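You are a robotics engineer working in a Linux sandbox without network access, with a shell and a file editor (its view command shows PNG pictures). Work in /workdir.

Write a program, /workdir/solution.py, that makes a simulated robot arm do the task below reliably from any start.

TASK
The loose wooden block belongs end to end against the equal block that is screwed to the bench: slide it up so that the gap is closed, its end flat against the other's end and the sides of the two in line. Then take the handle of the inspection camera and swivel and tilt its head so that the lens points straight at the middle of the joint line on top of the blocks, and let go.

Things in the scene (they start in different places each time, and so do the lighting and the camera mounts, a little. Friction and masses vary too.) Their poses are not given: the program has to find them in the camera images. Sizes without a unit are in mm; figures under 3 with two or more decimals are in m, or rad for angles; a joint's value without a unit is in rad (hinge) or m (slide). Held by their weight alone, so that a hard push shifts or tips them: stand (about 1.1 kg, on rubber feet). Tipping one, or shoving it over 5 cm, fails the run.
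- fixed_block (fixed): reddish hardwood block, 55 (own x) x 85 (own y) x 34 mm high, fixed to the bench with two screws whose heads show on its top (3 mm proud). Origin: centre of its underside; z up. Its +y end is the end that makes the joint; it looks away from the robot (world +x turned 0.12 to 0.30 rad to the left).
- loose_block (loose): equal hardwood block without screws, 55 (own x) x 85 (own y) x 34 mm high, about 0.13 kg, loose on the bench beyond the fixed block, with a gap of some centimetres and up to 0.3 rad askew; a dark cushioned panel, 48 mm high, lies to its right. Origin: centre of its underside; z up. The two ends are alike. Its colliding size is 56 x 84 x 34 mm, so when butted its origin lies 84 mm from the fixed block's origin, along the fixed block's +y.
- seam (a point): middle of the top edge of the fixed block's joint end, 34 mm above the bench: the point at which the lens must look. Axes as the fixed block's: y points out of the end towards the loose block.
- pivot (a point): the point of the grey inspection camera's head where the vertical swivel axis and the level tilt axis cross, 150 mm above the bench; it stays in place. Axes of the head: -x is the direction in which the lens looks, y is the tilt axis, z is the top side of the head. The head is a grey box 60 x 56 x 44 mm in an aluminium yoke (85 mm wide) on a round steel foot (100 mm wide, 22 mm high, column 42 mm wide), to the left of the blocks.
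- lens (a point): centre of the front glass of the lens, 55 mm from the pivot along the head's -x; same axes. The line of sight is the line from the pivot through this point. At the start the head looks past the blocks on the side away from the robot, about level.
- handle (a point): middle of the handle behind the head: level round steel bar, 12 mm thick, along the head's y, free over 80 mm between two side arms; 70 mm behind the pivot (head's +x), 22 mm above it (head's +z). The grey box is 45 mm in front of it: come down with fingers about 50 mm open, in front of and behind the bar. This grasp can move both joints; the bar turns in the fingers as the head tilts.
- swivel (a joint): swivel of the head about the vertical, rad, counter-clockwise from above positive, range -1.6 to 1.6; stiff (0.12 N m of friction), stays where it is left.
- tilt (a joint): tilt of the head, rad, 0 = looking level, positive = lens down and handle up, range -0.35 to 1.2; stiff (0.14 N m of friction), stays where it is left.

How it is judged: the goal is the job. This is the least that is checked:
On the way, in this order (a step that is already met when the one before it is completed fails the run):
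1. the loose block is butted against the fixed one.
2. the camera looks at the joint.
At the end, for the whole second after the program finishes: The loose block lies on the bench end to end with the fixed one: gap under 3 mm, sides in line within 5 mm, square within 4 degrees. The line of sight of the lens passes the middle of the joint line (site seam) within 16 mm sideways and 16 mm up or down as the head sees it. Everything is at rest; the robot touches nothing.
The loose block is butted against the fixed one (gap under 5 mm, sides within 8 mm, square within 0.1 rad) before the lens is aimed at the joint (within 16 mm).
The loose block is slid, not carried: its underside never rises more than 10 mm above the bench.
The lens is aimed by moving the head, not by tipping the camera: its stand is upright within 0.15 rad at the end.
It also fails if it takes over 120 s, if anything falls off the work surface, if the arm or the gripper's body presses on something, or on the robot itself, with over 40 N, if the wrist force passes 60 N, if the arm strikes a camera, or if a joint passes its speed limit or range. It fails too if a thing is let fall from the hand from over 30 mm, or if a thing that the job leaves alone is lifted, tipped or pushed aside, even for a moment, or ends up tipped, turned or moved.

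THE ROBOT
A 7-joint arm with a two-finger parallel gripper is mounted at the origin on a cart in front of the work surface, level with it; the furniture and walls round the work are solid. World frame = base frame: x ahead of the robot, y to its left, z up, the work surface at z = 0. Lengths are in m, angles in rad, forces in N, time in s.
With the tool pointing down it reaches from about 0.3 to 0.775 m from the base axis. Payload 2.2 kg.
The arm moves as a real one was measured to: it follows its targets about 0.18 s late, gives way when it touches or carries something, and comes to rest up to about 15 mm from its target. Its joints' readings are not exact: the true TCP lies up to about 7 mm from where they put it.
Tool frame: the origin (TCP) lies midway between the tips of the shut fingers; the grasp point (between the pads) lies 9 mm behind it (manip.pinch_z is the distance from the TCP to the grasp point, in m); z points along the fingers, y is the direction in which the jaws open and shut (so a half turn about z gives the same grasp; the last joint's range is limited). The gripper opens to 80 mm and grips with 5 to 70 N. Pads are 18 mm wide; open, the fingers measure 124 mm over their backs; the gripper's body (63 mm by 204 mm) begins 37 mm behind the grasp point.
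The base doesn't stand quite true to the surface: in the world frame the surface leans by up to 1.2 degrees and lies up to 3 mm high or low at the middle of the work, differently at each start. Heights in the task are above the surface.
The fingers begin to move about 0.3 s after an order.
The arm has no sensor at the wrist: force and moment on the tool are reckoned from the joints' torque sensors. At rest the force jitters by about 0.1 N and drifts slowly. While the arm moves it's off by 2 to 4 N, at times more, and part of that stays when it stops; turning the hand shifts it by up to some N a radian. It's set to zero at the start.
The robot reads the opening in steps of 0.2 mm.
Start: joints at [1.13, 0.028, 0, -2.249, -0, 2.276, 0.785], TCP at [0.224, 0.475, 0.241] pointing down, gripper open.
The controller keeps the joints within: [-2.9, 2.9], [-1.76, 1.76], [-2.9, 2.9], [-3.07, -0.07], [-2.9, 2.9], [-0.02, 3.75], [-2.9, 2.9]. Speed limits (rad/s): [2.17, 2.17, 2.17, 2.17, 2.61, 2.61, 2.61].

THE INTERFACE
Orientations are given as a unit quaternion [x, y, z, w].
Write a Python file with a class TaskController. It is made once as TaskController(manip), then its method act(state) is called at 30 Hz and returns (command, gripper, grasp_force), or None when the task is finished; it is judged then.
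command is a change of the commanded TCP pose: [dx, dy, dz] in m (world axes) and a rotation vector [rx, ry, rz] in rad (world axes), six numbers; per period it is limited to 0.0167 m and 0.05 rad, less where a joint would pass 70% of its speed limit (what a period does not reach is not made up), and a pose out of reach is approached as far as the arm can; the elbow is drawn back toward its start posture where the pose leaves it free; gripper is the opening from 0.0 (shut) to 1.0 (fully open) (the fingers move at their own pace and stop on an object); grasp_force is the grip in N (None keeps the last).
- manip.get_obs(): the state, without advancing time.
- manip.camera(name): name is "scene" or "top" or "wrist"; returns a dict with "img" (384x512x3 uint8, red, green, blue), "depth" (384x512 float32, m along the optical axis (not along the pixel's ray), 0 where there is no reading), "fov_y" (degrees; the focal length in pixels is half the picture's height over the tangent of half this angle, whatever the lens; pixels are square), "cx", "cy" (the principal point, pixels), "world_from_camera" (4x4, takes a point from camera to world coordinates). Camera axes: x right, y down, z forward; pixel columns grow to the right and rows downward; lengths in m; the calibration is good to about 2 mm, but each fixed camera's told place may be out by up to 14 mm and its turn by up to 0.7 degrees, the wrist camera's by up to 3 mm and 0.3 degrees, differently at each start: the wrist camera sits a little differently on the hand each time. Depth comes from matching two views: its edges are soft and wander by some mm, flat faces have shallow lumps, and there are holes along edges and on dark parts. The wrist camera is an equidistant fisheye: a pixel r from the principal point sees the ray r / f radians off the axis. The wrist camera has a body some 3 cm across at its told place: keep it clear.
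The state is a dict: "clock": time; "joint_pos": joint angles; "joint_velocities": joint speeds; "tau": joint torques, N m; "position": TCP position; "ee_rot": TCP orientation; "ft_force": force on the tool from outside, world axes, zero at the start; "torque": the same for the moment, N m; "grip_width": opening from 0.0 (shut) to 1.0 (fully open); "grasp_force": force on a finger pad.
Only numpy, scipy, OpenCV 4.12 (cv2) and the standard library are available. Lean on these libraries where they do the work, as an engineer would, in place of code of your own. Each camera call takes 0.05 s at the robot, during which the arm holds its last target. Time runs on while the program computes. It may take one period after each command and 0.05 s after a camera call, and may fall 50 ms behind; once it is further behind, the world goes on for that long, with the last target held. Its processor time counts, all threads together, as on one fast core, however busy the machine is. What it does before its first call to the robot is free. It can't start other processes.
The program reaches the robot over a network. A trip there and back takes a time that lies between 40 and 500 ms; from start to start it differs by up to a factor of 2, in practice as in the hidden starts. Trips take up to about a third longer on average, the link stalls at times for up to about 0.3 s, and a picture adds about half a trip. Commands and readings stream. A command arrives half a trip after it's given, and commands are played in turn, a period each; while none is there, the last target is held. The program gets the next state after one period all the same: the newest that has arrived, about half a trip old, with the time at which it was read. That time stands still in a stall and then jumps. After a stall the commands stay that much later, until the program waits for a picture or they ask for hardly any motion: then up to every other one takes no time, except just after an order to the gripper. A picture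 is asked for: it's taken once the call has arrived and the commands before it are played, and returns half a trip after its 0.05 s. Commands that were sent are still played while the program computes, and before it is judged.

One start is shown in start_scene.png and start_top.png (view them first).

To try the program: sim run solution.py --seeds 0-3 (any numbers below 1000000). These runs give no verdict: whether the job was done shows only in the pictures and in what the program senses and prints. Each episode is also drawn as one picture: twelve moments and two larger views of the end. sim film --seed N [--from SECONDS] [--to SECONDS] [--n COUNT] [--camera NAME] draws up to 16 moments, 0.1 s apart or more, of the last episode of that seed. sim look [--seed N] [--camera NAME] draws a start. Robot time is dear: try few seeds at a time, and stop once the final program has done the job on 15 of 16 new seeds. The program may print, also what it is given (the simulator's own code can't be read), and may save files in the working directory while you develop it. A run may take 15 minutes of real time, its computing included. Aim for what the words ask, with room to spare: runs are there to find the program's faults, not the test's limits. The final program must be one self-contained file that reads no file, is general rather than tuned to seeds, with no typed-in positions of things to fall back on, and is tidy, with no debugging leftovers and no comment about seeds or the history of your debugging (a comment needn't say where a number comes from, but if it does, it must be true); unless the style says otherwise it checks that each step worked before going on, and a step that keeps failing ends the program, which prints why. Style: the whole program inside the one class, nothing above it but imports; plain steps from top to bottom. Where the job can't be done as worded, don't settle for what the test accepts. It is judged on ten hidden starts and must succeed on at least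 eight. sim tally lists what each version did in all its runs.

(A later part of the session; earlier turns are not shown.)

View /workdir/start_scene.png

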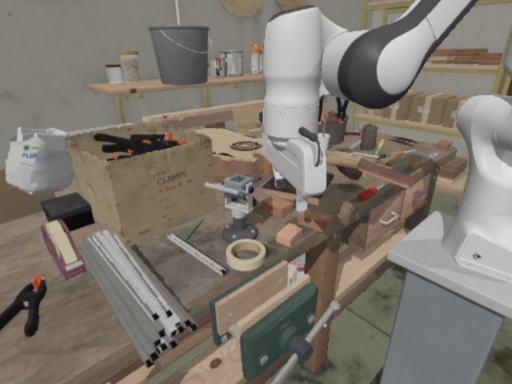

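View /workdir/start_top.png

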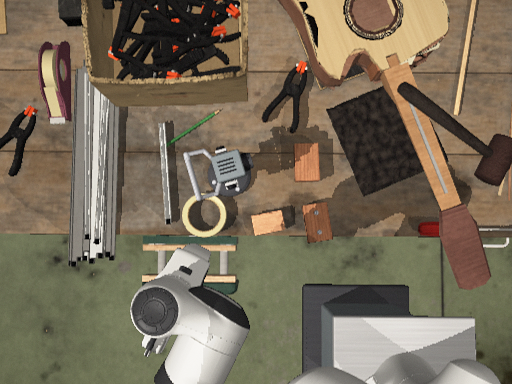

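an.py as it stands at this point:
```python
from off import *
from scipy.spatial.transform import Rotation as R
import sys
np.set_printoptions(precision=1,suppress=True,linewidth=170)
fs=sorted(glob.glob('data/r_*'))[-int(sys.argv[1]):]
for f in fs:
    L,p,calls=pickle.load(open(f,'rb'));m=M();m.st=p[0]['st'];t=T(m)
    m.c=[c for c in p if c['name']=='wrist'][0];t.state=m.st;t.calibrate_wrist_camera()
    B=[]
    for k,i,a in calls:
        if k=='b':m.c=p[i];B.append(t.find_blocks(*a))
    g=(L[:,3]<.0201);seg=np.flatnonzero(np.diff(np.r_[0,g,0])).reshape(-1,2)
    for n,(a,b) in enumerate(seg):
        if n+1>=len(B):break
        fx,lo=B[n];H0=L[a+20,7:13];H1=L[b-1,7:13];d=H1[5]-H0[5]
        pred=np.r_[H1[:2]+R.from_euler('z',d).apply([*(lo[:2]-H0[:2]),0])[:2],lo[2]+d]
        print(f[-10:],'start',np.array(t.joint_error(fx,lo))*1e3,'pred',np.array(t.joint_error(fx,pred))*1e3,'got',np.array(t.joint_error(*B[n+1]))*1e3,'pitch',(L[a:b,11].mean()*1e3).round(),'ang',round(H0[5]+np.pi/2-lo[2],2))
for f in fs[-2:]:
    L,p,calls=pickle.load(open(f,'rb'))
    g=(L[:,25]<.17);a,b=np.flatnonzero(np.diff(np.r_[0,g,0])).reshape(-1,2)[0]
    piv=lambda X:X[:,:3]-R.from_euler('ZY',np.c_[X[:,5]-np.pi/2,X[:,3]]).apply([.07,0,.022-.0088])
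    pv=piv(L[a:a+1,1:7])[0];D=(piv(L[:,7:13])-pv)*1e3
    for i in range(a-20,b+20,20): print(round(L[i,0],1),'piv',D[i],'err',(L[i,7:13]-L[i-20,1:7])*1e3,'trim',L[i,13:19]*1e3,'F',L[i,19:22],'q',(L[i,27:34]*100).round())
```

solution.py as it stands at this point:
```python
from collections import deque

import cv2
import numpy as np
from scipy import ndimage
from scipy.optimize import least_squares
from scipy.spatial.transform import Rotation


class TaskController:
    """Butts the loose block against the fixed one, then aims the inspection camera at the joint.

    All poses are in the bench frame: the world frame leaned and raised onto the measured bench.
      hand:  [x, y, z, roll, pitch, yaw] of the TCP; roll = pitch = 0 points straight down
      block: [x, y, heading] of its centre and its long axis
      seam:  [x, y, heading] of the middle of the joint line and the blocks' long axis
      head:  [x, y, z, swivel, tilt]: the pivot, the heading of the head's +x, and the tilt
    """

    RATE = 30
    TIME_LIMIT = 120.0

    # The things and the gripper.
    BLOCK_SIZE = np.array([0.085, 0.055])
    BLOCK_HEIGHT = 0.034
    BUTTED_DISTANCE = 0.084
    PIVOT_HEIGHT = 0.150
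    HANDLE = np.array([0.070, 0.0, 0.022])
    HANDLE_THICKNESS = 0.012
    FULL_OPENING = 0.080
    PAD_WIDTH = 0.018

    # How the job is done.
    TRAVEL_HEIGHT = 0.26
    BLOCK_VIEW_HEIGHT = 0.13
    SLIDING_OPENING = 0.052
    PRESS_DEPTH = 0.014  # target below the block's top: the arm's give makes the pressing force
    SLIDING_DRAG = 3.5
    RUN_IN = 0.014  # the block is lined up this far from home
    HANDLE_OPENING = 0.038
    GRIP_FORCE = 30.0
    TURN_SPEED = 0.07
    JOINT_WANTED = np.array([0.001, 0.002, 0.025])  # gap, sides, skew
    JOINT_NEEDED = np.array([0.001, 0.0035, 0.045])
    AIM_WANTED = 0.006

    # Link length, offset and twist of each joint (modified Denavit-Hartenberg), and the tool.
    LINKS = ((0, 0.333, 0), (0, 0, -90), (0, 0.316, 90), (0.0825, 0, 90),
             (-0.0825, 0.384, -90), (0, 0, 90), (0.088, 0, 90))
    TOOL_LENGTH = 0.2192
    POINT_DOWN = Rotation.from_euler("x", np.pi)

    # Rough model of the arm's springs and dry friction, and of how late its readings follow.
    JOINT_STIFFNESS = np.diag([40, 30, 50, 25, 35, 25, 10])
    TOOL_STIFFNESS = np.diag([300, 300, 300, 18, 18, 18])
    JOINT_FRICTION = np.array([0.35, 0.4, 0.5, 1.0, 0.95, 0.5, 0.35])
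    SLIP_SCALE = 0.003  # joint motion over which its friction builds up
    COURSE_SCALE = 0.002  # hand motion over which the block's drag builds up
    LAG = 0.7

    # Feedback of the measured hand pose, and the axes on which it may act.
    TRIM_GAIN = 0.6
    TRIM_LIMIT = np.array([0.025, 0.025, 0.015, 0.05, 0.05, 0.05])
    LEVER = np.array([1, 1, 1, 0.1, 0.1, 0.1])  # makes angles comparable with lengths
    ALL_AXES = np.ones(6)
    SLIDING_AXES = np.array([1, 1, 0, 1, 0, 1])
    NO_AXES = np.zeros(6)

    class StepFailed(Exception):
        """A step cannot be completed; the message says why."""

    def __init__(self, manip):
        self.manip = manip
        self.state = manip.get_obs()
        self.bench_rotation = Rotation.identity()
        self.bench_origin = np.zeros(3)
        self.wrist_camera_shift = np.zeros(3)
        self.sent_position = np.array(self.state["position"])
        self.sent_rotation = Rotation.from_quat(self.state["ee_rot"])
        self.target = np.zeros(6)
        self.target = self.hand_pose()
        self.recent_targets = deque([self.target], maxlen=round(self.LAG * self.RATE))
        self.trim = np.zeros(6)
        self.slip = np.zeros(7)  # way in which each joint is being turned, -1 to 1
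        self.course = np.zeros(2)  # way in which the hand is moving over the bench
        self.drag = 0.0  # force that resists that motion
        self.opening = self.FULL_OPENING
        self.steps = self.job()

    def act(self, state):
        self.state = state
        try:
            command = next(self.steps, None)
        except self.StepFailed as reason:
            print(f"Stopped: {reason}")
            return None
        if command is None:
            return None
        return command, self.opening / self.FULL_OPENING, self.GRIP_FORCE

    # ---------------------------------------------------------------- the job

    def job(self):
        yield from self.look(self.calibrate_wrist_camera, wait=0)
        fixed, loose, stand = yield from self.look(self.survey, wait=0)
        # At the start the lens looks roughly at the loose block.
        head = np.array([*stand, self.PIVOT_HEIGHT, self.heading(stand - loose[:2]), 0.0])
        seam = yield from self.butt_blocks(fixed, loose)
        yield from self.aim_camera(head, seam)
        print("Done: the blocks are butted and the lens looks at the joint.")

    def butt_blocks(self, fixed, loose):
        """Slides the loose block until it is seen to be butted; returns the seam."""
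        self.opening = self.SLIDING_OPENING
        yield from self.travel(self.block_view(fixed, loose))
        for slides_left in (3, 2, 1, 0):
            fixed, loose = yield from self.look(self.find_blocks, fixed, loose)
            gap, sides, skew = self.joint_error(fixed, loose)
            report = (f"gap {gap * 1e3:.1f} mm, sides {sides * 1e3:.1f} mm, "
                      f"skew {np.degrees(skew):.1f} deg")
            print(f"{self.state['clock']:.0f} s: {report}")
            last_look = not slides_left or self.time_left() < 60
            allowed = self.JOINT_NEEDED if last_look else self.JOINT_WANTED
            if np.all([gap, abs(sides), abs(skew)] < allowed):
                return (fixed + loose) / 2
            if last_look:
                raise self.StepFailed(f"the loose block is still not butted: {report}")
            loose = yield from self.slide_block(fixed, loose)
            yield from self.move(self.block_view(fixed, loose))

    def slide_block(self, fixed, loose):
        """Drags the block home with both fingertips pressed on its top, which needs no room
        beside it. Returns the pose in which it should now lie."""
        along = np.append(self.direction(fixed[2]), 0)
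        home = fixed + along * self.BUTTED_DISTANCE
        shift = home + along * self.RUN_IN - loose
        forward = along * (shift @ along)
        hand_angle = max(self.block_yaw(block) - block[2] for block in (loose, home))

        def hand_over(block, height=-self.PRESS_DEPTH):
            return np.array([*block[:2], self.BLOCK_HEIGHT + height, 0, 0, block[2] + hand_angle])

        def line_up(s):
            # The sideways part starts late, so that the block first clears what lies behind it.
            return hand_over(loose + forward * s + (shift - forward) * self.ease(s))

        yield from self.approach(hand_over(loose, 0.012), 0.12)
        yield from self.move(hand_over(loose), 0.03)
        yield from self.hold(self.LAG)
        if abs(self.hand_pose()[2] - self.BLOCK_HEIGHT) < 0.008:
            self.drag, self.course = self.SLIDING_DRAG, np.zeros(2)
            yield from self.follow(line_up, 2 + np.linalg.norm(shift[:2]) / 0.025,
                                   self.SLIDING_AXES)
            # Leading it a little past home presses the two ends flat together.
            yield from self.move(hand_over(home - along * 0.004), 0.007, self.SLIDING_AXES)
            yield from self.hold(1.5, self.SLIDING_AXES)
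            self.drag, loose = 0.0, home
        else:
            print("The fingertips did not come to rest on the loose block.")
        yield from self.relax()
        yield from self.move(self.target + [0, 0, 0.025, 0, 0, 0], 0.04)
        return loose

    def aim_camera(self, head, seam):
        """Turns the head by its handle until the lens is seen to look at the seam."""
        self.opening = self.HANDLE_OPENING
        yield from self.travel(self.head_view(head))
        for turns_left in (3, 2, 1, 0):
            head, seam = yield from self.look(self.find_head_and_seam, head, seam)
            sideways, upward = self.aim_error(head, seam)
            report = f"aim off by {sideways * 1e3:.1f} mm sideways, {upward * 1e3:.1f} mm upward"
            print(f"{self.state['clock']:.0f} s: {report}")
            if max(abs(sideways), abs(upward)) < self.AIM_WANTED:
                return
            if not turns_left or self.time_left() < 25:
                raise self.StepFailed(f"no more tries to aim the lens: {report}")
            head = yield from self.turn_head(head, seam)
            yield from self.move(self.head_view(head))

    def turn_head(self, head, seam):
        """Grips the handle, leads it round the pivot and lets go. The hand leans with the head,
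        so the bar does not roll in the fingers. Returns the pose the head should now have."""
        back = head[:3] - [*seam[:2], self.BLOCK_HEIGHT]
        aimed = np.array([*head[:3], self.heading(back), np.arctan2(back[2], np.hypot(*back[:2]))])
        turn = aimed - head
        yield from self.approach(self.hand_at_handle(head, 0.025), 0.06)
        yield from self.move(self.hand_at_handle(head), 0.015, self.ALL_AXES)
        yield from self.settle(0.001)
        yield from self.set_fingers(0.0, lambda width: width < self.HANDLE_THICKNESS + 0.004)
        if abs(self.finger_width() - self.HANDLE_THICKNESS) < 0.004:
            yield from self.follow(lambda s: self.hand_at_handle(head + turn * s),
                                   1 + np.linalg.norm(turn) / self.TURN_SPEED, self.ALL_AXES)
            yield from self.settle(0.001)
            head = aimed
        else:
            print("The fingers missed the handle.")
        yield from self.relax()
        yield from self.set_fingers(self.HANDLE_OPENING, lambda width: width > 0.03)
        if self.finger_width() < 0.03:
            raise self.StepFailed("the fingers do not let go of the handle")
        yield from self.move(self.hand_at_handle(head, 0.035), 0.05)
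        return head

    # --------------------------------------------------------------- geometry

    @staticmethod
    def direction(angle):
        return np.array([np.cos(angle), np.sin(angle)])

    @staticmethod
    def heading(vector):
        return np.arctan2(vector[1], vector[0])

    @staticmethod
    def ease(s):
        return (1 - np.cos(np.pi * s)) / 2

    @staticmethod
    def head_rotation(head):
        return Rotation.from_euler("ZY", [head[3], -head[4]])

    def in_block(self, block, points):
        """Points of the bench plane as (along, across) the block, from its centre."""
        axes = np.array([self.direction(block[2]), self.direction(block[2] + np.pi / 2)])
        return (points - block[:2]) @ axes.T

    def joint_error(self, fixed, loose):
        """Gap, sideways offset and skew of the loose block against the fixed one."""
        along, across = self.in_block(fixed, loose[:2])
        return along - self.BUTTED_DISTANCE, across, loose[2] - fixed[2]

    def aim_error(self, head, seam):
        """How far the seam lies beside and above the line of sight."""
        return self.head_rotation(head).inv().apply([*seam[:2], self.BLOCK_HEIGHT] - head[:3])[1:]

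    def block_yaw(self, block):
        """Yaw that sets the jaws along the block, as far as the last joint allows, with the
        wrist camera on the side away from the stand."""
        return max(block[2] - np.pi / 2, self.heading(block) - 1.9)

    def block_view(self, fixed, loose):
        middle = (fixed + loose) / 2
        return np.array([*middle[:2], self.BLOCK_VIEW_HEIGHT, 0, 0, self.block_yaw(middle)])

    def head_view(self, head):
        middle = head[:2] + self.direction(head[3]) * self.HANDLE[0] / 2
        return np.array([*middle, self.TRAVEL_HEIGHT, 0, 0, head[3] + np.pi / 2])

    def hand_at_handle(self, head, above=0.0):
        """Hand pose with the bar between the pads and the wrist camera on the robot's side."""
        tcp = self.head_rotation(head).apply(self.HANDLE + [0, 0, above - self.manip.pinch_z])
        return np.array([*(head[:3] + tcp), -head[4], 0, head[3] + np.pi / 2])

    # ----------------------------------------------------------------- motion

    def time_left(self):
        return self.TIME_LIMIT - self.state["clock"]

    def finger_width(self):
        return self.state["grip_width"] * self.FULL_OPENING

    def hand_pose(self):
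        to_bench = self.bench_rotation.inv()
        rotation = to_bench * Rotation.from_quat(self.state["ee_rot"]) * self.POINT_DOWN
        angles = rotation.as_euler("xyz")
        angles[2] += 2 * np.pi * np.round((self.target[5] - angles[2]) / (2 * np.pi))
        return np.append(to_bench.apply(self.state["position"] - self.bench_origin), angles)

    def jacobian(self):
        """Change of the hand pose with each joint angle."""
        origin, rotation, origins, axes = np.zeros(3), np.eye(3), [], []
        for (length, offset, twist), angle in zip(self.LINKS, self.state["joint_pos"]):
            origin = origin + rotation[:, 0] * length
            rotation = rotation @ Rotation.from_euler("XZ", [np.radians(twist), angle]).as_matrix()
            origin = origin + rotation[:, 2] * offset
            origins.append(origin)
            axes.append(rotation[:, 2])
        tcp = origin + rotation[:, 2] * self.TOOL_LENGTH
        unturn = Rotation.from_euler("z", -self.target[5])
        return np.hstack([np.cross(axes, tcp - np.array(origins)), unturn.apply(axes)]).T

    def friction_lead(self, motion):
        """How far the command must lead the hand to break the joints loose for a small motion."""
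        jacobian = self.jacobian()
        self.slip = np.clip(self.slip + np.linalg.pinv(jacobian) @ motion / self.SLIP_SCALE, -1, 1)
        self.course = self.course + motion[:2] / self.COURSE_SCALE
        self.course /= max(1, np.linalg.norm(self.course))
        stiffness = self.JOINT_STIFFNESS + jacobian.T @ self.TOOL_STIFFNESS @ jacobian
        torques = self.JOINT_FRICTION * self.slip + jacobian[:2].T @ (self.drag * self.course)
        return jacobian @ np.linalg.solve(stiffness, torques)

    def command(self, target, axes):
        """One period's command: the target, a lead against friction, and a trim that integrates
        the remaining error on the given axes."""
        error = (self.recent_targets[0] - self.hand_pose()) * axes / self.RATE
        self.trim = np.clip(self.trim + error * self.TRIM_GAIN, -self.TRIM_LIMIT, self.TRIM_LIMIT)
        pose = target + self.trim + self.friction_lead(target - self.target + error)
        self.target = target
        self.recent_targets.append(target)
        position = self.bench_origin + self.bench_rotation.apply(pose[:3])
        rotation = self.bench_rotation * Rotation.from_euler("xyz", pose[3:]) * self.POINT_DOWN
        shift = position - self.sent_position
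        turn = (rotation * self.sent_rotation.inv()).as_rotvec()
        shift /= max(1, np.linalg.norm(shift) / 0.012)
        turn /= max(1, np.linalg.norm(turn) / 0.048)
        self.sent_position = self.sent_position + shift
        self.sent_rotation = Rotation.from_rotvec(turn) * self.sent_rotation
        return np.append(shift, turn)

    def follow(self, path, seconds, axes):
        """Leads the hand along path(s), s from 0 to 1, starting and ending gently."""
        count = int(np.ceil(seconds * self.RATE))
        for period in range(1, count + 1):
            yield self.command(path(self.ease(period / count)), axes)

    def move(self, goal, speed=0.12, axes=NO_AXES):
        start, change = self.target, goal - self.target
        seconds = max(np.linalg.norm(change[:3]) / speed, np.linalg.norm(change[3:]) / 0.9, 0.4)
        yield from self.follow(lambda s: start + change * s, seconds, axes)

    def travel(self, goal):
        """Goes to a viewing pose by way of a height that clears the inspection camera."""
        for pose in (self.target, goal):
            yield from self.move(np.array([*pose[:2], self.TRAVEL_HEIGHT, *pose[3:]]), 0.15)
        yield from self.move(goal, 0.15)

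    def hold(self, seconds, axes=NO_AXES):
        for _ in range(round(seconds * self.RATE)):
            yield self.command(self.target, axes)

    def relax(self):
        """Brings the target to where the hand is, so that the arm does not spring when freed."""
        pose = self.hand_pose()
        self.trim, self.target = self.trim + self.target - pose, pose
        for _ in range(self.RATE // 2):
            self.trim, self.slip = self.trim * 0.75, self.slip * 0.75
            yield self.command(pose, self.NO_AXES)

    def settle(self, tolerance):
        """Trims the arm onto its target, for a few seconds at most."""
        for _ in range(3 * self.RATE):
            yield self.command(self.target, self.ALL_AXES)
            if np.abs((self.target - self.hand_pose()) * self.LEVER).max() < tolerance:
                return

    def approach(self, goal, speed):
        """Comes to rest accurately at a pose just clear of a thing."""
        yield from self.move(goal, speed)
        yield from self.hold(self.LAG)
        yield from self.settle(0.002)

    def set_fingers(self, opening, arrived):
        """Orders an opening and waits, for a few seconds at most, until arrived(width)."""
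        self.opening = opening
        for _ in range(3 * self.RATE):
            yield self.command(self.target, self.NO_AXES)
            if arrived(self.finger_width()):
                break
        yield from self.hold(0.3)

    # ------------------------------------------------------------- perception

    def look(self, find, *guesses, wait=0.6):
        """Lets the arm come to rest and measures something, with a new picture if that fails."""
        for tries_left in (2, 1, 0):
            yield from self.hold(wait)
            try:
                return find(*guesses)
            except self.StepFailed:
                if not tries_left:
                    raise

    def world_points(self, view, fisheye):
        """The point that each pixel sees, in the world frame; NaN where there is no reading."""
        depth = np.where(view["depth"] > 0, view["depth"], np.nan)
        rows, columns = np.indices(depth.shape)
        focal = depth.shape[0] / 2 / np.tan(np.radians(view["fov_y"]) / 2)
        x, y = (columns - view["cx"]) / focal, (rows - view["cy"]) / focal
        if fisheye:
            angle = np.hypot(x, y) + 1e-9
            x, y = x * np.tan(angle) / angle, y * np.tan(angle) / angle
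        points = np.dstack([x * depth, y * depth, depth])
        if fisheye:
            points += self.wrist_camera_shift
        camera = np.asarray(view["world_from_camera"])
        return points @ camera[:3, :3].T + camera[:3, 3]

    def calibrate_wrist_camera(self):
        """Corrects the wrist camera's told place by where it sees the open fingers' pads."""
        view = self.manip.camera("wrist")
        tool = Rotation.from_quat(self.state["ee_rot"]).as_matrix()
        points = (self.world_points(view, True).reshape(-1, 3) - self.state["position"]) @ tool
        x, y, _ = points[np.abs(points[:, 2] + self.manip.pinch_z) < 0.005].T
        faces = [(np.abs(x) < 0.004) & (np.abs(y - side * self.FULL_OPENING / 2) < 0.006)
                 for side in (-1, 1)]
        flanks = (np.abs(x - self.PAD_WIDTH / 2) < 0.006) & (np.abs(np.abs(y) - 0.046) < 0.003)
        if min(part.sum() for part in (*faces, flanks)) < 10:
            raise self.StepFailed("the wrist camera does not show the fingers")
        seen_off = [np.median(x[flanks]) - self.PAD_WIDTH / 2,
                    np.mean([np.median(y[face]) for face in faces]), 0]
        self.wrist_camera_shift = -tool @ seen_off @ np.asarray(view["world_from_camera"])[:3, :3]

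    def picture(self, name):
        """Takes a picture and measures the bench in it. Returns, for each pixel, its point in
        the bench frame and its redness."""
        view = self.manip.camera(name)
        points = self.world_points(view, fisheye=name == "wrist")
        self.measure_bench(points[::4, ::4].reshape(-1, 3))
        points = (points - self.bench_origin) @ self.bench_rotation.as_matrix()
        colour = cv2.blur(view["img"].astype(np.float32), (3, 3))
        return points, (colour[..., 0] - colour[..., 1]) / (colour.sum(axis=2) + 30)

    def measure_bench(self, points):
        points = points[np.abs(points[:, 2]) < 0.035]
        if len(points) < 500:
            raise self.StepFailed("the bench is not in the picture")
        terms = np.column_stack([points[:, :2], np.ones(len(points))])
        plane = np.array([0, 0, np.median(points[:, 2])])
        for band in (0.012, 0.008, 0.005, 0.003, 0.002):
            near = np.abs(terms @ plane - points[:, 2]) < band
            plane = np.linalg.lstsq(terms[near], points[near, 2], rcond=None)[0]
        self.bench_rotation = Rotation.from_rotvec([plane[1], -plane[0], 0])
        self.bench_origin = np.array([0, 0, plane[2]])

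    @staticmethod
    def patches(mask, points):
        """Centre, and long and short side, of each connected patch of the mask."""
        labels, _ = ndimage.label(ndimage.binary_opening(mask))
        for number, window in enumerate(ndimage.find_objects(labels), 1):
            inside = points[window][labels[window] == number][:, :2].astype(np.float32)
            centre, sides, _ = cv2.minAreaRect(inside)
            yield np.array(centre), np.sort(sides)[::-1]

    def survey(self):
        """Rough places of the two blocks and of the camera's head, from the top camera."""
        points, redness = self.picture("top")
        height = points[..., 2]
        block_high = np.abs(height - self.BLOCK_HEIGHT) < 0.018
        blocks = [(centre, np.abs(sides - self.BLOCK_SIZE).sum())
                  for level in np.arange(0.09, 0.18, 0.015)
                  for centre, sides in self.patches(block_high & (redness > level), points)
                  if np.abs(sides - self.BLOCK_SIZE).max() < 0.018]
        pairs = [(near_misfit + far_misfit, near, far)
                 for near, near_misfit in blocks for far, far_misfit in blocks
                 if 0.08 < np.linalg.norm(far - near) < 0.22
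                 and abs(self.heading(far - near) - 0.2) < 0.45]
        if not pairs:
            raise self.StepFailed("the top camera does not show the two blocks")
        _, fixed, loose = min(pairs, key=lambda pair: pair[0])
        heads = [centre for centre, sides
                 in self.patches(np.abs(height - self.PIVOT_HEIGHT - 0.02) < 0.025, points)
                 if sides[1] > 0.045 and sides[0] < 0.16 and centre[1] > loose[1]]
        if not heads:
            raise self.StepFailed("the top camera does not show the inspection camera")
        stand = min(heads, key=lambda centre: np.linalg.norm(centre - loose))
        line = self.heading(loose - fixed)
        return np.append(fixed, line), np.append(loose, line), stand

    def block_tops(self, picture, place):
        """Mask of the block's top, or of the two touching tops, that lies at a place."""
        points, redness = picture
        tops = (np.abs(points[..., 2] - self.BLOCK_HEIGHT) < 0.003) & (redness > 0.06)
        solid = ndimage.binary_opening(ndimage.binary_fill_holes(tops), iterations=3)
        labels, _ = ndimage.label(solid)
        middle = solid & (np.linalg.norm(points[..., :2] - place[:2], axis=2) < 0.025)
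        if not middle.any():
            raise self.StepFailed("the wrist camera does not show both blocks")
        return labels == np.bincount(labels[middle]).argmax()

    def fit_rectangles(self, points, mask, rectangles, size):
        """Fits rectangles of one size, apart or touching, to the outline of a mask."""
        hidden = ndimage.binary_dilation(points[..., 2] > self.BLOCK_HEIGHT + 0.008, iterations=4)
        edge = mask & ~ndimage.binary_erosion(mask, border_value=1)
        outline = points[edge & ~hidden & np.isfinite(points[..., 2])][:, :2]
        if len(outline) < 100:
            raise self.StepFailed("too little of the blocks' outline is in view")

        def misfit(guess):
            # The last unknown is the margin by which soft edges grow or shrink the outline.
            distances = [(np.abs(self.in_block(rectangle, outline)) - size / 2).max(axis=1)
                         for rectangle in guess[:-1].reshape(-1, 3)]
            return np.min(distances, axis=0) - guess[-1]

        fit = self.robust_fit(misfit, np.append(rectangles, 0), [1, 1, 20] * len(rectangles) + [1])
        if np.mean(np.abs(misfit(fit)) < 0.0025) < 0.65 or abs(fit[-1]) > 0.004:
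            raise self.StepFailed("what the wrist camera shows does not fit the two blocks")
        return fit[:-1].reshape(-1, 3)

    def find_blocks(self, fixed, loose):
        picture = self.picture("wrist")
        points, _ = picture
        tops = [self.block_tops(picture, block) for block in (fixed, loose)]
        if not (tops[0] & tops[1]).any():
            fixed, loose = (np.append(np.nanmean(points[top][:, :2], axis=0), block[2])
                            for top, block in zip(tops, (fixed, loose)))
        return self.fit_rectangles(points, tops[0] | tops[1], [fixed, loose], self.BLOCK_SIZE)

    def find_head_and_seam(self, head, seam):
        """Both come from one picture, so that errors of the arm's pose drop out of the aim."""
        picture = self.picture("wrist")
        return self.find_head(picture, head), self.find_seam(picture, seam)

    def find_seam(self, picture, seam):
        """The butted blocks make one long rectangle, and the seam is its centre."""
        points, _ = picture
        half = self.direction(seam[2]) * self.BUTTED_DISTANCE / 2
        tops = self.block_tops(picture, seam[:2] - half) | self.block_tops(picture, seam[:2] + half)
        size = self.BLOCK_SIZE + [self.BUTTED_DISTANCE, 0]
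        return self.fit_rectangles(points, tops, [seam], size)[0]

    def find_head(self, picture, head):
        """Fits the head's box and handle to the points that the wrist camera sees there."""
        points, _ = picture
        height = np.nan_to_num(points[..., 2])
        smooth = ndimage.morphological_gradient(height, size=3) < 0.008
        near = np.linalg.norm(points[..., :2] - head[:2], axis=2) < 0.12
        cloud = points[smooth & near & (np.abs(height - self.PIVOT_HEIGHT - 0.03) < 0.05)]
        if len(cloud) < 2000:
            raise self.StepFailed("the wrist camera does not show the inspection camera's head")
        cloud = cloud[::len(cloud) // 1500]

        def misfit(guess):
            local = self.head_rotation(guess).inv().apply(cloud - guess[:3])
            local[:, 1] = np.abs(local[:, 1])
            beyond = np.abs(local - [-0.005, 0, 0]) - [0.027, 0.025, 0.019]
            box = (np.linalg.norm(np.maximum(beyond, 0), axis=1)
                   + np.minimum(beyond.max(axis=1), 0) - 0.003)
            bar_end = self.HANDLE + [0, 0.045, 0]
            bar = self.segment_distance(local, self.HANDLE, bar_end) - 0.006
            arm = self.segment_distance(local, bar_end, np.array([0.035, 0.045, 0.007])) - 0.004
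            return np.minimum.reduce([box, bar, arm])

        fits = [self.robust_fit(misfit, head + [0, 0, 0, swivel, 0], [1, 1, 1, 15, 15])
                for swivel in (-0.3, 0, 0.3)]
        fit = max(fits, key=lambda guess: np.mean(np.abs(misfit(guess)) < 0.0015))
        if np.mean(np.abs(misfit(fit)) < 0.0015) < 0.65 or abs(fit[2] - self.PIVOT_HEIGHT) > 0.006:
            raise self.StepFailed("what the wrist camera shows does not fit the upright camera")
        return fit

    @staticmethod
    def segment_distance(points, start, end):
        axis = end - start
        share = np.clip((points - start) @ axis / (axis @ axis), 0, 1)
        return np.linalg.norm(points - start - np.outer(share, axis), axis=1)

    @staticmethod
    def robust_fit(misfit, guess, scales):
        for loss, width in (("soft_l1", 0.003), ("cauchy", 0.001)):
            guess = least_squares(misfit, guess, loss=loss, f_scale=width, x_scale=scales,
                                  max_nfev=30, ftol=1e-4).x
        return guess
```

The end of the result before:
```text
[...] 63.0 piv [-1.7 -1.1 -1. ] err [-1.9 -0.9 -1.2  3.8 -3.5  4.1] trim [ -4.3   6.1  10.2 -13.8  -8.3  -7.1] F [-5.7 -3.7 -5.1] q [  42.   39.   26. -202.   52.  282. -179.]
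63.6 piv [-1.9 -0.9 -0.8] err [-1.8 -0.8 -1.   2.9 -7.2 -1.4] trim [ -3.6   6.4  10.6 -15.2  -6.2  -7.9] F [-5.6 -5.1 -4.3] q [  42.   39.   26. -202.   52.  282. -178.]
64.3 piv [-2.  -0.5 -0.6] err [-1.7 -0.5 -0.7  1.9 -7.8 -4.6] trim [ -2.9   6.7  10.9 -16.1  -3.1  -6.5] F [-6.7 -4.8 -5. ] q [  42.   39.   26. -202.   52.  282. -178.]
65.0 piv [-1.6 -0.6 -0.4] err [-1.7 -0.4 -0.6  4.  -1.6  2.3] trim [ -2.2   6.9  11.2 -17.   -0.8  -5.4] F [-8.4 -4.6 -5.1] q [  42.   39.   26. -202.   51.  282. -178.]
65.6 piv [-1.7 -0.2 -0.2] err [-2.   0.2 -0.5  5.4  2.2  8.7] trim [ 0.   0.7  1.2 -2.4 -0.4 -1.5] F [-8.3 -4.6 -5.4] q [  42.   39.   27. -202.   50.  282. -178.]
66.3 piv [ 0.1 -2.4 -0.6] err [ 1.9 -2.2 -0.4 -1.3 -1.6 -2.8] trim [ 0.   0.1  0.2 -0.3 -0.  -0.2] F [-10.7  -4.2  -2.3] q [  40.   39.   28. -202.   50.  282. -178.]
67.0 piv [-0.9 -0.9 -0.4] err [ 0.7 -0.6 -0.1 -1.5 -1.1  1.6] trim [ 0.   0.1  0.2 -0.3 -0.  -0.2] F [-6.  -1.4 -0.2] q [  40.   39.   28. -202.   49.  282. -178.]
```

```bash
cd /workdir; python3 - <<'E'
s=open('solution.py').read()
def rep(a,b,n=1):
    global s
    assert s.count(a)==n,(a,s.count(a));s=s.replace(a,b)
a=s.index("        def hand_over(");b=s.index("        else:\n            print(\"The fingertips")
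s=s[:a]+'''        def hand_over(block, height):
            return np.array([*block[:2], self.BLOCK_HEIGHT + height, 0, 0, block[2] + hand_angle])

        yield from self.approach(hand_over(loose, 0.012), 0.12)
        yield from self.move(hand_over(loose, -self.PRESS_DEPTH), 0.03)
        yield from self.hold(self.LAG)
        landed_off = self.hand_pose() - hand_over(loose, 0)

        def pressing(block):
            return hand_over(block + landed_off[[0, 1, 5]], -self.PRESS_DEPTH)

        def line_up(s):
            # The sideways part starts late, so that the block first clears what lies behind it.
            return pressing(loose + forward * s + (shift - forward) * self.ease(s))

        if abs(landed_off[2]) < 0.008:
            self.shift_target(pressing(loose))
            self.drag, self.course = self.SLIDING_DRAG, np.zeros(2)
            yield from self.follow(line_up, 3 + np.linalg.norm(shift[:2]) / 0.025,
                                   self.SLIDING_AXES)
            # Leading it past home presses the two ends flat together.
            yield from self.move(pressing(home - along * 0.009), 0.006, self.SLIDING_AXES)
            yield from self.hold(1.2, self.SLIDING_AXES)
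            self.drag, loose = 0.0, home
'''+s[b:]
rep("SLIDING_OPENING = 0.052","SLIDING_OPENING = 0.048")
rep("[0.001, 0.002, 0.025]","[0.001, 0.0025, 0.025]")
rep('''        pose = self.hand_pose()
        self.trim, self.target = self.trim + self.target - pose, pose
''','''        self.shift_target(self.hand_pose())
''')
rep("yield self.command(pose, self.NO_AXES)","yield self.command(self.target, self.NO_AXES)")
rep("    def relax(self):",'''    def shift_target(self, target):
        """Takes a nearby pose as the target without changing what the arm is commanded."""
        self.trim, self.target = self.trim + self.target - target, target
        self.recent_targets.extend([target] * self.recent_targets.maxlen)

    def relax(self):''')
rep('''    def friction_lead(self, motion):
        """How far the command must lead the hand to break the joints loose for a small motion."""
''','''    def friction_lead(self, motion, correction):
        """How far the command must lead the hand to overcome the joints' friction and the drag,
        given this period's planned motion and wanted correction."""
''')
rep("""        self.slip = np.clip(self.slip + np.linalg.pinv(jacobian) @ motion / self.SLIP_SCALE, -1, 1)
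""","""        joint_motion = np.linalg.pinv(jacobian) @ (motion + correction)
        self.slip = np.clip(self.slip + joint_motion / self.SLIP_SCALE, -1, 1)
""")
rep("target - self.target + error)","target - self.target, error)")
a=s.index("    def turn_head(");b=s.index("        yield from self.set_fingers(self.HANDLE_OPENING")
s=s[:a]+'''    def turn_head(self, head, seam):
        """Grips the handle, tilts, swivels and lets go. The hand leans with the head, so the bar
        does not roll in the fingers. Returns the pose the head should now have."""
        yield from self.approach(self.hand_at_handle(head, 0.025), 0.06)
        yield from self.move(self.hand_at_handle(head), 0.015, self.ALL_AXES)
        yield from self.settle(0.001)
        yield from self.set_fingers(0.0, lambda width: width < self.HANDLE_THICKNESS + 0.004)
        if abs(self.finger_width() - self.HANDLE_THICKNESS) < 0.004:
            back = head[:3] - [*seam[:2], self.BLOCK_HEIGHT]
            tilt = np.arctan2(back[2], np.hypot(*back[:2])) - head[4]
            swivel = self.heading(back) - head[3]
            # One joint at a time: the pull that tilts the head lightens the stand, and a swivel
            # would then walk it over the bench.
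            for turn in ([0, 0, 0, 0, tilt], [0, 0, 0, swivel, 0]):
                if np.linalg.norm(turn) > 0.01:
                    yield from self.lead_handle(head, np.array(turn))
                    head = head + turn
        else:
            print("The fingers missed the handle.")
'''+s[b:]
rep('''    # --------------------------------------------------------------- geometry''','''    def lead_handle(self, head, turn):
        """Leads the gripped handle round the pivot, starting from where the hand really is."""
        gripped_off = (self.hand_pose() - self.hand_at_handle(head)) * [1, 1, 1, 0, 0, 0]

        def arc(s):
            return self.hand_at_handle(head + turn * s) + gripped_off

        self.shift_target(arc(0))
        yield from self.follow(arc, 1 + np.linalg.norm(turn) / self.TURN_SPEED, self.ALL_AXES)
        yield from self.hold(1.0, self.ALL_AXES)
        yield from self.relax()
        yield from self.hold(self.LAG)

    # --------------------------------------------------------------- geometry''')
rep("TURN_SPEED = 0.07","TURN_SPEED = 0.09")
open('solution.py','w').write(s)
E
cat solution.py hook.py > dev.py; sim run dev.py --seeds 5-7; python3 an.py 3
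```

```text
seed 5: ran (59.31 s, 0.54 s of it while the program computed)
  peaks (forces smoothed over 0.04 s; joint_speed as a share of its limit): {'wrist_N': 14.03, 'joint_speed': 0.66}
  printed:
       blocks [[0.4084, 0.1925, 0.1757], [0.5266, 0.2259, -0.0993]]
    6 s: gap 38.2 mm, sides 12.2 mm, skew -15.8 deg
       blocks [[0.4083, 0.1929, 0.1741], [0.4909, 0.2085, 0.1628]]
    22 s: gap 0.0 mm, sides 1.1 mm, skew -0.6 deg
       head [0.4834 0.398  0.1512 1.7149 0.1428]
       seam [0.4537 0.2019 0.1782]
    30 s: aim off by 57.5 mm sideways, -89.0 mm upward
       head [0.4835 0.3992 0.1512 1.4212 0.5308]
       seam [0.4527 0.2011 0.1817]
    55 s: aim off by 0.9 mm sideways, 0.4 mm upward
    Done: the blocks are butted and the lens looks at the joint.
    data/r_1799221112034.pkl
seed 6: ran (62.88 s, 0.59 s of it while the program computed)
  peaks (forces smoothed over 0.04 s; joint_speed as a share of its limit): {'wrist_N': 12.16, 'joint_speed': 0.65}
  printed:
       blocks [[0.3937, 0.1782, 0.194], [0.5227, 0.1975, 0.0883]]
    6 s: gap 46.4 mm, sides -5.9 mm, skew -6.1 deg
       blocks [[0.3945, 0.1787, 0.1905], [0.476, 0.1941, 0.192]]
    23 s: gap -1.0 mm, sides -0.4 mm, skew 0.1 deg
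       head [0.5167 0.3743 0.151  1.7303 0.1441]
       seam [0.4399 0.1858 0.1773]
    31 s: aim off by 105.8 mm sideways, -90.8 mm upward
       head [0.5167 0.375  0.1509 1.183  0.5159]
       seam [0.4388 0.1853 0.1878]
    59 s: aim off by 0.4 mm sideways, -0.5 mm upward
    Done: the blocks are butted and the lens looks at the joint.
    data/r_1799221117895.pkl
seed 7: ran (61.31 s, 0.52 s of it while the program computed)
  peaks (forces smoothed over 0.04 s; joint_speed as a share of its limit): {'wrist_N': 13.33, 'joint_speed': 0.66}
  printed:
       blocks [[0.3981, 0.1954, 0.1769], [0.5344, 0.2264, 0.3566]]
    6 s: gap 55.7 mm, sides 6.5 mm, skew 10.3 deg
       blocks [[0.3985, 0.196, 0.1741], [0.4807, 0.2116, 0.1684]]
    22 s: gap -0.3 mm, sides 1.1 mm, skew -0.3 deg
       head [0.523  0.3846 0.1513 1.6814 0.0103]
       seam [0.445  0.2029 0.1777]
    30 s: aim off by 97.6 mm sideways, -115.5 mm upward
       head [0.5242 0.3842 0.1513 1.1799 0.5455]
       seam [0.4452 0.2024 0.1793]
    58 s: aim off by 3.8 mm sideways, 2.6 mm upward
    Done: the blocks are butted and the lens looks at the joint.
    data/r_1799221116219.pkl
seed 5 drawn, picture: /workdir/pics/film_20_5.png
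seed 6 drawn, picture: /workdir/pics/film_20_6.png
seed 7 drawn, picture: /workdir/pics/film_20_7.png
3 run
112034.pkl start [  38.2   12.2 -275. ] pred [-1.3  1.5  2.4] got [  0.    1.1 -11.2] pitch 4.0 ang 0.17
116219.pkl start [ 55.7   6.5 179.7] pred [-2.5  1.9 -3.9] got [-0.3  1.1 -5.8] pitch 11.0 ang -0.02
117895.pkl start [  46.4   -5.9 -105.7] pred [-1.8  0.1  5. ] got [-1.  -0.4  1.5] pitch 6.0 ang -0.02
35.6 piv [-0.5  0.7  0.5] err [-0.   0.7  0.6 -1.3  0.4 -6.4] trim [ 0.5  0.9  0.2 -2.6 -1.   8.6] F [-5.6 -2.6  0.9] q [  70.   53.    3. -171.   -3.  229. -172.]
36.2 piv [-0.2  1.   0.7] err [ 0.1  1.   0.7  0.1  2.6 -3.7] trim [ 0.5  0.9  0.2 -2.6 -1.   8.6] F [-4.9 -2.3  0. ] q [  71.   53.    2. -171.   -3.  229. -172.]
36.9 piv [-0.4  1.5  0.6] err [-0.3  1.6  0.5  0.7  3.8 -2.5] trim [ 0.7 -0.6 -0.3 -2.7 -1.9  9.3] F [-6.3 -0.5  1.4] q [  71.   53.    2. -171.   -3.  229. -172.]
37.6 piv [-0.5  1.7  0.1] err [ 0.1  0.1 -0.3 -1.7 -1.1 -3.9] trim [ 0.7 -0.6 -0.3 -2.9 -3.1 10.3] F [-6.7  0.4  0.3] q [  71.   53.    2. -171.   -1.  229. -173.]
38.2 piv [ 0.3  2.1 -1.5] err [ 0.8  0.6 -2.1  1.5 -5.8 -4.3] trim [ 0.6 -0.8  0.1 -2.2 -1.1 11.8] F [-7.7  0.8  1.1] q [  70.   53.    2. -172.    2.  231. -175.]
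38.9 piv [ 0.5  2.2 -1.5] err [ 1.   0.7 -2.2  2.2 -5.7 -4.3] trim [ 0.2 -1.1  1.  -2.1  1.1 13.7] F [-6.1  0.3  1.7] q [  68.   51.    4. -175.    6.  235. -179.]
39.6 piv [ 0.4  2.1 -1.3] err [ 0.8  0.6 -1.9  0.7 -6.  -2.8] trim [-0.2 -1.3  1.6 -1.2  3.4 15.1] F [-7.4  0.6  0.6] q [  64.   49.    7. -179.   13.  239. -186.]
40.2 piv [ 0.3  2.  -1.1] err [ 0.6  0.5 -1.8  1.2 -6.1 -1.6] trim [-0.5 -1.4  2.2  0.4  5.9 16. ] F [-5.2  0.6  1.4] q [  59.   47.   11. -183.   21.  244. -194.]
40.9 piv [ 0.2  1.8 -1. ] err [ 0.5  0.3 -1.5 -0.2 -5.7 -0.7] trim [-0.7 -1.5  2.8  2.1  8.3 16.4] F [-7.  -1.1 -0.4] q [  53.   44.   16. -187.   31.  249. -203.]
41.6 piv [ 0.1  1.6 -0.9] err [ 0.4  0.1 -1.5  1.2 -4.9 -0.2] trim [-0.9 -1.6  3.3  3.4 10.4 16.6] F [-8.3  0.6 -0.1] q [  47.   43.   21. -190.   41.  252. -213.]
42.2 piv [ 0.   1.3 -0.9] err [ 0.2 -0.1 -1.6  3.4 -3.7  0.9] trim [-1.  -1.5  3.9  3.6 12.1 16.4] F [-6.1 -1.1 -1.4] q [  42.   42.   25. -193.   51.  254. -222.]
42.9 piv [-0.1  1.  -0.8] err [ 0.1 -0.3 -1.7  5.5 -2.3  1.6] trim [-1.1 -1.4  4.5  2.7 13.3 15.9] F [-6.5 -2.4 -2.1] q [  39.   41.   28. -194.   58.  255. -230.]
43.4 piv [-0.1  0.8 -0.8] err [-0.  -0.2 -2.  12.2 -1.3  1.7] trim [-1.1 -1.2  5.2  0.3 13.9 15.2] F [-7.8 -0.2 -0.6] q [  38.   40.   29. -195.   61.  255. -233.]
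44.2 piv [-0.2  0.7 -0.7] err [-0.1 -0.5 -1.7  7.1 -0.1  1.5] trim [-1.1 -1.   5.9 -2.8 14.1 14.6] F [-6.5  0.1 -2.7] q [  37.   40.   29. -195.   63.  255. -234.]
44.9 piv [-0.2  0.7 -0.7] err [-0.1 -0.6 -1.5  4.2  0.1  0.9] trim [-0.  -0.   0.1 -0.1  0.2  0.2] F [-6.1 -0.4 -3. ] q [  37.   40.   29. -195.   63.  255. -235.]
45.6 piv [-0.3  0.7 -0.8] err [ 0.  -0.1  0.1 -2.8  0.1 -0.6] trim [-0.   0.1 -0.   6.2  0.1  1.5] F [-6.2 -0.8 -2.6] q [  37.   40.   29. -195.   63.  255. -235.]
46.2 piv [-0.3  0.7 -0.8] err [-0.  -0.  -0.   3.7  0.   0.9] trim [-0.   0.1 -0.   4.7  0.1  1.2] F [-6.2 -0.8 -2.5] q [  37.   40.   29. -195.   63.  255. -235.]
46.9 piv [-0.6  0.7 -0.8] err [-0.4 -0.  -0.1  4.1 -3.4  3.2] trim [ 0.1  0.1 -0.   3.2  0.8  0.8] F [-7.1 -1.2 -0.6] q [  37.   40.   29. -195.   63.  256. -234.]
47.6 piv [-0.3  1.2 -0.7] err [-0.2  0.5 -0.1  5.3 -1.7  4.6] trim [ 0.1  0.1  0.   1.3  1.9 -0.2] F [-6.5 -0.9  1.3] q [  38.   40.   29. -196.   63.  258. -230.]
48.2 piv [ 0.   1.9 -0.8] err [ 0.2  1.1  0.   2.1 -0.4  2.9] trim [ 0.1 -0.3  0.  -0.2  2.3 -0.7] F [-8.5 -1.   2. ] q [  38.   40.   29. -197.   64.  263. -226.]
48.9 piv [-0.1  2.1 -0.9] err [ 0.   1.2  0.1 -0.3  0.3  3.4] trim [-0.  -0.8  0.  -0.5  2.3 -0.5] F [-7.5 -2.3  4.4] q [  39.   40.   29. -198.   65.  267. -220.]
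49.6 piv [-0.3  2.2 -0.9] err [-0.1  1.2  0.2 -2.9  0.2  2.4] trim [-0.1 -1.2 -0.1  0.1  2.1  0. ] F [-6.7 -1.2  2.6] q [  39.   40.   29. -199.   65.  273. -213.]
50.2 piv [-0.4  2.3 -0.9] err [-0.2  1.2  0.4 -5.2 -1.8  1.7] trim [-0.1 -1.7 -0.2  1.8  2.4  0.8] F [-7.1 -3.5  3.2] q [  41.   40.   28. -200.   65.  277. -205.]
50.9 piv [-0.5  2.1 -0.5] err [-0.3  1.3  0.5  0.6  0.1  3. ] trim [-0.1 -2.2 -0.4  2.8  2.9  1.5] F [-8.7  0.2  3.8] q [  44.   40.   26. -201.   63.  281. -197.]
51.6 piv [-0.8  2.  -0.3] err [-0.7  1.3  0.6  1.2  0.8  5.2] trim [ 0.1 -2.7 -0.6  2.4  2.7  0.9] F [-5.8  0.6  2.4] q [  44.   40.   26. -201.   60.  285. -190.]
52.2 piv [-0.8  1.6 -0.1] err [-0.7  0.9  0.8  1.1  2.   5.4] trim [ 0.4 -3.1 -0.9  1.9  2.2 -0.7] F [-5.4  0.1  1.2] q [  45.   40.   26. -202.   58.  287. -185.]
52.9 piv [-0.6  1.2  0. ] err [-0.4  0.4  0.9  1.3  3.9  2.6] trim [ 0.6 -3.4 -1.2  1.3  0.9 -2.1] F [-5.5  1.4 -0.3] q [  45.   40.   26. -202.   57.  288. -182.]
53.6 piv [-0.5  0.6  0.2] err [-0.2 -0.5  1.4 -4.1 -1.1 -2.4] trim [ 0.1 -0.3 -0.2  0.2 -0.2 -0.2] F [-6.4  2.4  1.1] q [  42.   40.   28. -203.   57.  288. -182.]
54.2 piv [-0.3  0.5  0.5] err [ 0.1 -0.5  0.6 -1.6 -0.5  4.4] trim [ 0. -0. -0.  0. -0. -0.] F [-5.9  1.1  1. ] q [  41.   40.   29. -203.   55.  288. -182.]
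54.9 piv [-0.2  0.6  0.6] err [ 0.1 -0.4  0.5 -0.5 -0.9  4.9] trim [ 0. -0. -0.  0. -0. -0.] F [-6.2  0.7  0. ] q [  40.   40.   30. -203.   54.  288. -181.]
55.5 piv [0.  0.5 0.9] err [ 0.3 -0.4  0.9 -0.5 -1.   6. ] trim [ 0. -0. -0.  0. -0. -0.] F [-5.9  0.6  0.7] q [  39.   40.   31. -203.   53.  288. -180.]
38.0 piv [0.2 0.1 0.4] err [ 0.3  0.   0.7 -4.3 -1.8 -1.7] trim [ 0.3  0.9 -0.3 -3.9  1.  11.7] F [-7.2 -6.4 -0.4] q [  61.   48.   10. -180.   11.  235. -189.]
38.7 piv [0.5 0.9 0.8] err [ 0.7  0.8  1.2 -6.1  1.7 -1.9] trim [ 0.3  0.9 -0.3 -3.9  1.  11.7] F [-6.  -5.1  0.8] q [  61.   48.    9. -180.   11.  236. -189.]
39.4 piv [-0.   2.1  0.4] err [ 0.   1.9  0.8 -6.5  2.7 -0.1] trim [ 0.3 -1.1 -1.1 -2.2  0.3 11.7] F [-9.  -4.6  1.5] q [  61.   48.    9. -180.   11.  236. -189.]
40.0 piv [-0.1  2.3  0.1] err [-0.   0.2 -0.4 -4.1  0.6 -1.7] trim [ 0.3 -1.1 -1.1  0.2 -0.6 12. ] F [-8.4 -5.7  0.3] q [  61.   48.    9. -180.   11.  236. -190.]
40.7 piv [ 0.2  2.8 -1.3] err [ 0.2  1.  -2.6  6.8 -5.9 -0.8] trim [ 0.2 -1.3 -0.5  0.3  0.6 12.4] F [-9.7 -4.4  1.3] q [  61.   48.    9. -180.   15.  236. -193.]
41.4 piv [ 0.5  2.6 -1.5] err [ 0.5  0.9 -2.8  8.3 -7.6 -0.5] trim [ 0.1 -1.7  0.5 -1.9  3.3 12.7] F [-9.4 -5.8  1.1] q [  58.   46.   12. -183.   21.  239. -199.]
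42.0 piv [ 0.5  2.3 -1.4] err [ 0.4  0.6 -2.5  5.4 -7.8  0.3] trim [-0.1 -1.9  1.5 -3.3  6.5 12.8] F [-10.2  -4.2  -1.2] q [  53.   44.   16. -186.   30.  243. -207.]
42.7 piv [ 0.3  2.  -1.4] err [ 0.2  0.1 -2.4  3.4 -6.8  1. ] trim [-0.2 -2.   2.4 -3.6  9.4 12.5] F [-7.6 -4.9 -0.3] q [  47.   42.   20. -189.   40.  245. -217.]
43.4 piv [ 0.2  1.6 -1.4] err [ 0.1 -0.3 -2.3  2.7 -5.   1.2] trim [-0.3 -2.   3.3 -3.5 11.8 12. ] F [-7.5 -5.4  0.6] q [  42.   41.   24. -192.   50.  247. -226.]
44.0 piv [ 0.1  1.2 -1.3] err [ 0.  -0.6 -2.4  4.7 -3.2  1.2] trim [-0.3 -1.8  4.2 -4.4 13.4 11.5] F [-7.9 -4.6 -1.3] q [  39.   40.   26. -193.   56.  248. -232.]
44.7 piv [ 0.1  1.1 -1.3] err [-0.  -0.7 -2.3  4.2 -1.8  0.7] trim [-0.3 -1.6  5.2 -6.8 14.4 11.1] F [-8.3 -4.  -0.6] q [  38.   40.   27. -194.   59.  248. -235.]
45.4 piv [ 0.   0.9 -1.2] err [ 0.  -1.  -2.   0.5 -0.6  0.1] trim [-0.  -0.1  1.  -1.1  2.1  1.4] F [-7.1 -4.1 -1. ] q [  38.   40.   27. -194.   60.  248. -235.]
46.0 piv [ 0.   0.9 -1.2] err [ 0.  -0.1  0.1 -0.9  0.3 -0.4] trim [-0.  -0.   0.1 -0.1  0.2  0.1] F [-7.1 -4.3 -0.4] q [  38.   40.   27. -194.   60.  248. -235.]
46.7 piv [ 0.   0.9 -1.2] err [ 0.  -0.1  0.1 -0.9  0.3 -0.4] trim [-0.   0.1  0.   1.  -0.5  0.5] F [-7.4 -4.3 -0.3] q [  38.   40.   27. -194.   60.  248. -235.]
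47.4 piv [-0.1  0.9 -1.2] err [-0.2 -0.  -0.   0.3 -2.   1.3] trim [ 0.   0.1  0.   0.9 -0.2  0.4] F [-6.9 -3.7 -0.7] q [  38.   40.   27. -194.   60.  248. -235.]
48.0 piv [-0.1  0.9 -1.2] err [-0.5 -0.1 -0.1  1.1 -4.   6.8] trim [ 0.2  0.1  0.   0.6  1.2 -0.8] F [-8.9 -5.1  3.1] q [  38.   40.   27. -194.   60.  249. -233.]
48.7 piv [ 0.3  1.6 -1.1] err [-0.2  0.7 -0.   2.5 -2.4  8.1] trim [ 0.2  0.   0.1 -0.1  2.6 -2.8] F [-12.1  -2.3   2.4] q [  38.   40.   27. -195.   60.  252. -229.]
49.4 piv [ 0.2  2.1 -1.1] err [-0.2  1.2  0.   1.6 -0.2  7.3] trim [ 0.2 -0.4  0.1 -1.   3.  -4.6] F [-10.5  -3.5   1.2] q [  39.   40.   27. -196.   60.  257. -224.]
50.0 piv [ 0.1  2.2 -1.1] err [-0.3  1.2  0.2 -0.6  0.7  6.3] trim [ 0.2 -0.9  0.  -1.2  2.8 -6. ] F [-10.8  -3.3   2.5] q [  40.   40.   27. -197.   61.  262. -217.]
50.7 piv [-0.1  2.3 -1.1] err [-0.4  1.2  0.3 -3.1  0.1  4.6] trim [ 0.3 -1.3 -0.1 -0.4  2.6 -6.7] F [-9.  -4.4  3.4] q [  41.   39.   27. -198.   61.  267. -210.]
51.4 piv [-0.2  2.3 -1.1] err [-0.3  1.1  0.4 -6.3 -2.7  0.9] trim [ 0.4 -1.8 -0.2  1.5  3.1 -6.3] F [-10.2  -2.2   2.3] q [  42.   39.   25. -199.   61.  272. -202.]
52.0 piv [-0.3  2.1 -0.7] err [-0.5  1.2  0.5  1.2  0.1  3.2] trim [ 0.4 -2.2 -0.4  3.1  4.  -5.3] F [-11.3  -1.5   2.1] q [  45.   39.   23. -200.   58.  275. -194.]
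52.7 piv [-0.4  2.  -0.5] err [-0.6  1.2  0.6  2.7  0.6  2.4] trim [ 0.6 -2.7 -0.6  2.1  3.9 -5.2] F [-9.8 -1.2  2.3] q [  46.   39.   22. -201.   56.  278. -187.]
53.4 piv [-0.6  1.8 -0.4] err [-0.6  1.   0.6  2.1  0.6  1.5] trim [ 0.8 -3.1 -0.8  1.2  3.6 -5.3] F [-8.7 -0.3  3. ] q [  46.   39.   22. -201.   54.  281. -182.]
54.0 piv [-0.6  1.8 -0.4] err [-0.5  0.8  0.7  1.   0.6 -2.1] trim [ 1.  -3.4 -1.1  0.4  3.4 -4.8] F [-8.4  0.   3.5] q [  46.   39.   23. -202.   53.  282. -179.]
54.7 piv [-0.7  1.6 -0.5] err [-0.6  0.3  1.  -5.5 -2.  -6.1] trim [ 0.2 -0.4 -0.2  0.3  0.2 -0. ] F [-7.3  0.4  2.1] q [  44.   39.   25. -202.   53.  283. -179.]
55.4 piv [-0.6  1.5 -0.1] err [ 0.  -0.6  0.6 -4.2 -3.4  0.7] trim [ 0.  -0.1 -0.   0.   0.  -0. ] F [-5.6 -2.3 -0.8] q [  42.   39.   26. -202.   53.  283. -179.]
56.0 piv [-0.6  1.4 -0.1] err [-0.  -0.5  0.6 -2.5 -0.6  3.5] trim [ 0.  -0.1 -0.   0.   0.  -0. ] F [-6.2 -2.8 -0.9] q [  42.   39.   26. -202.   52.  283. -179.]
56.7 piv [-0.4  1.3  0.1] err [ 0.1 -0.6  0.8 -1.8  0.3  5.1] trim [ 0.  -0.1 -0.   0.   0.  -0. ] F [-7.6 -2.9  0.3] q [  42.   39.   27. -202.   51.  283. -179.]
```

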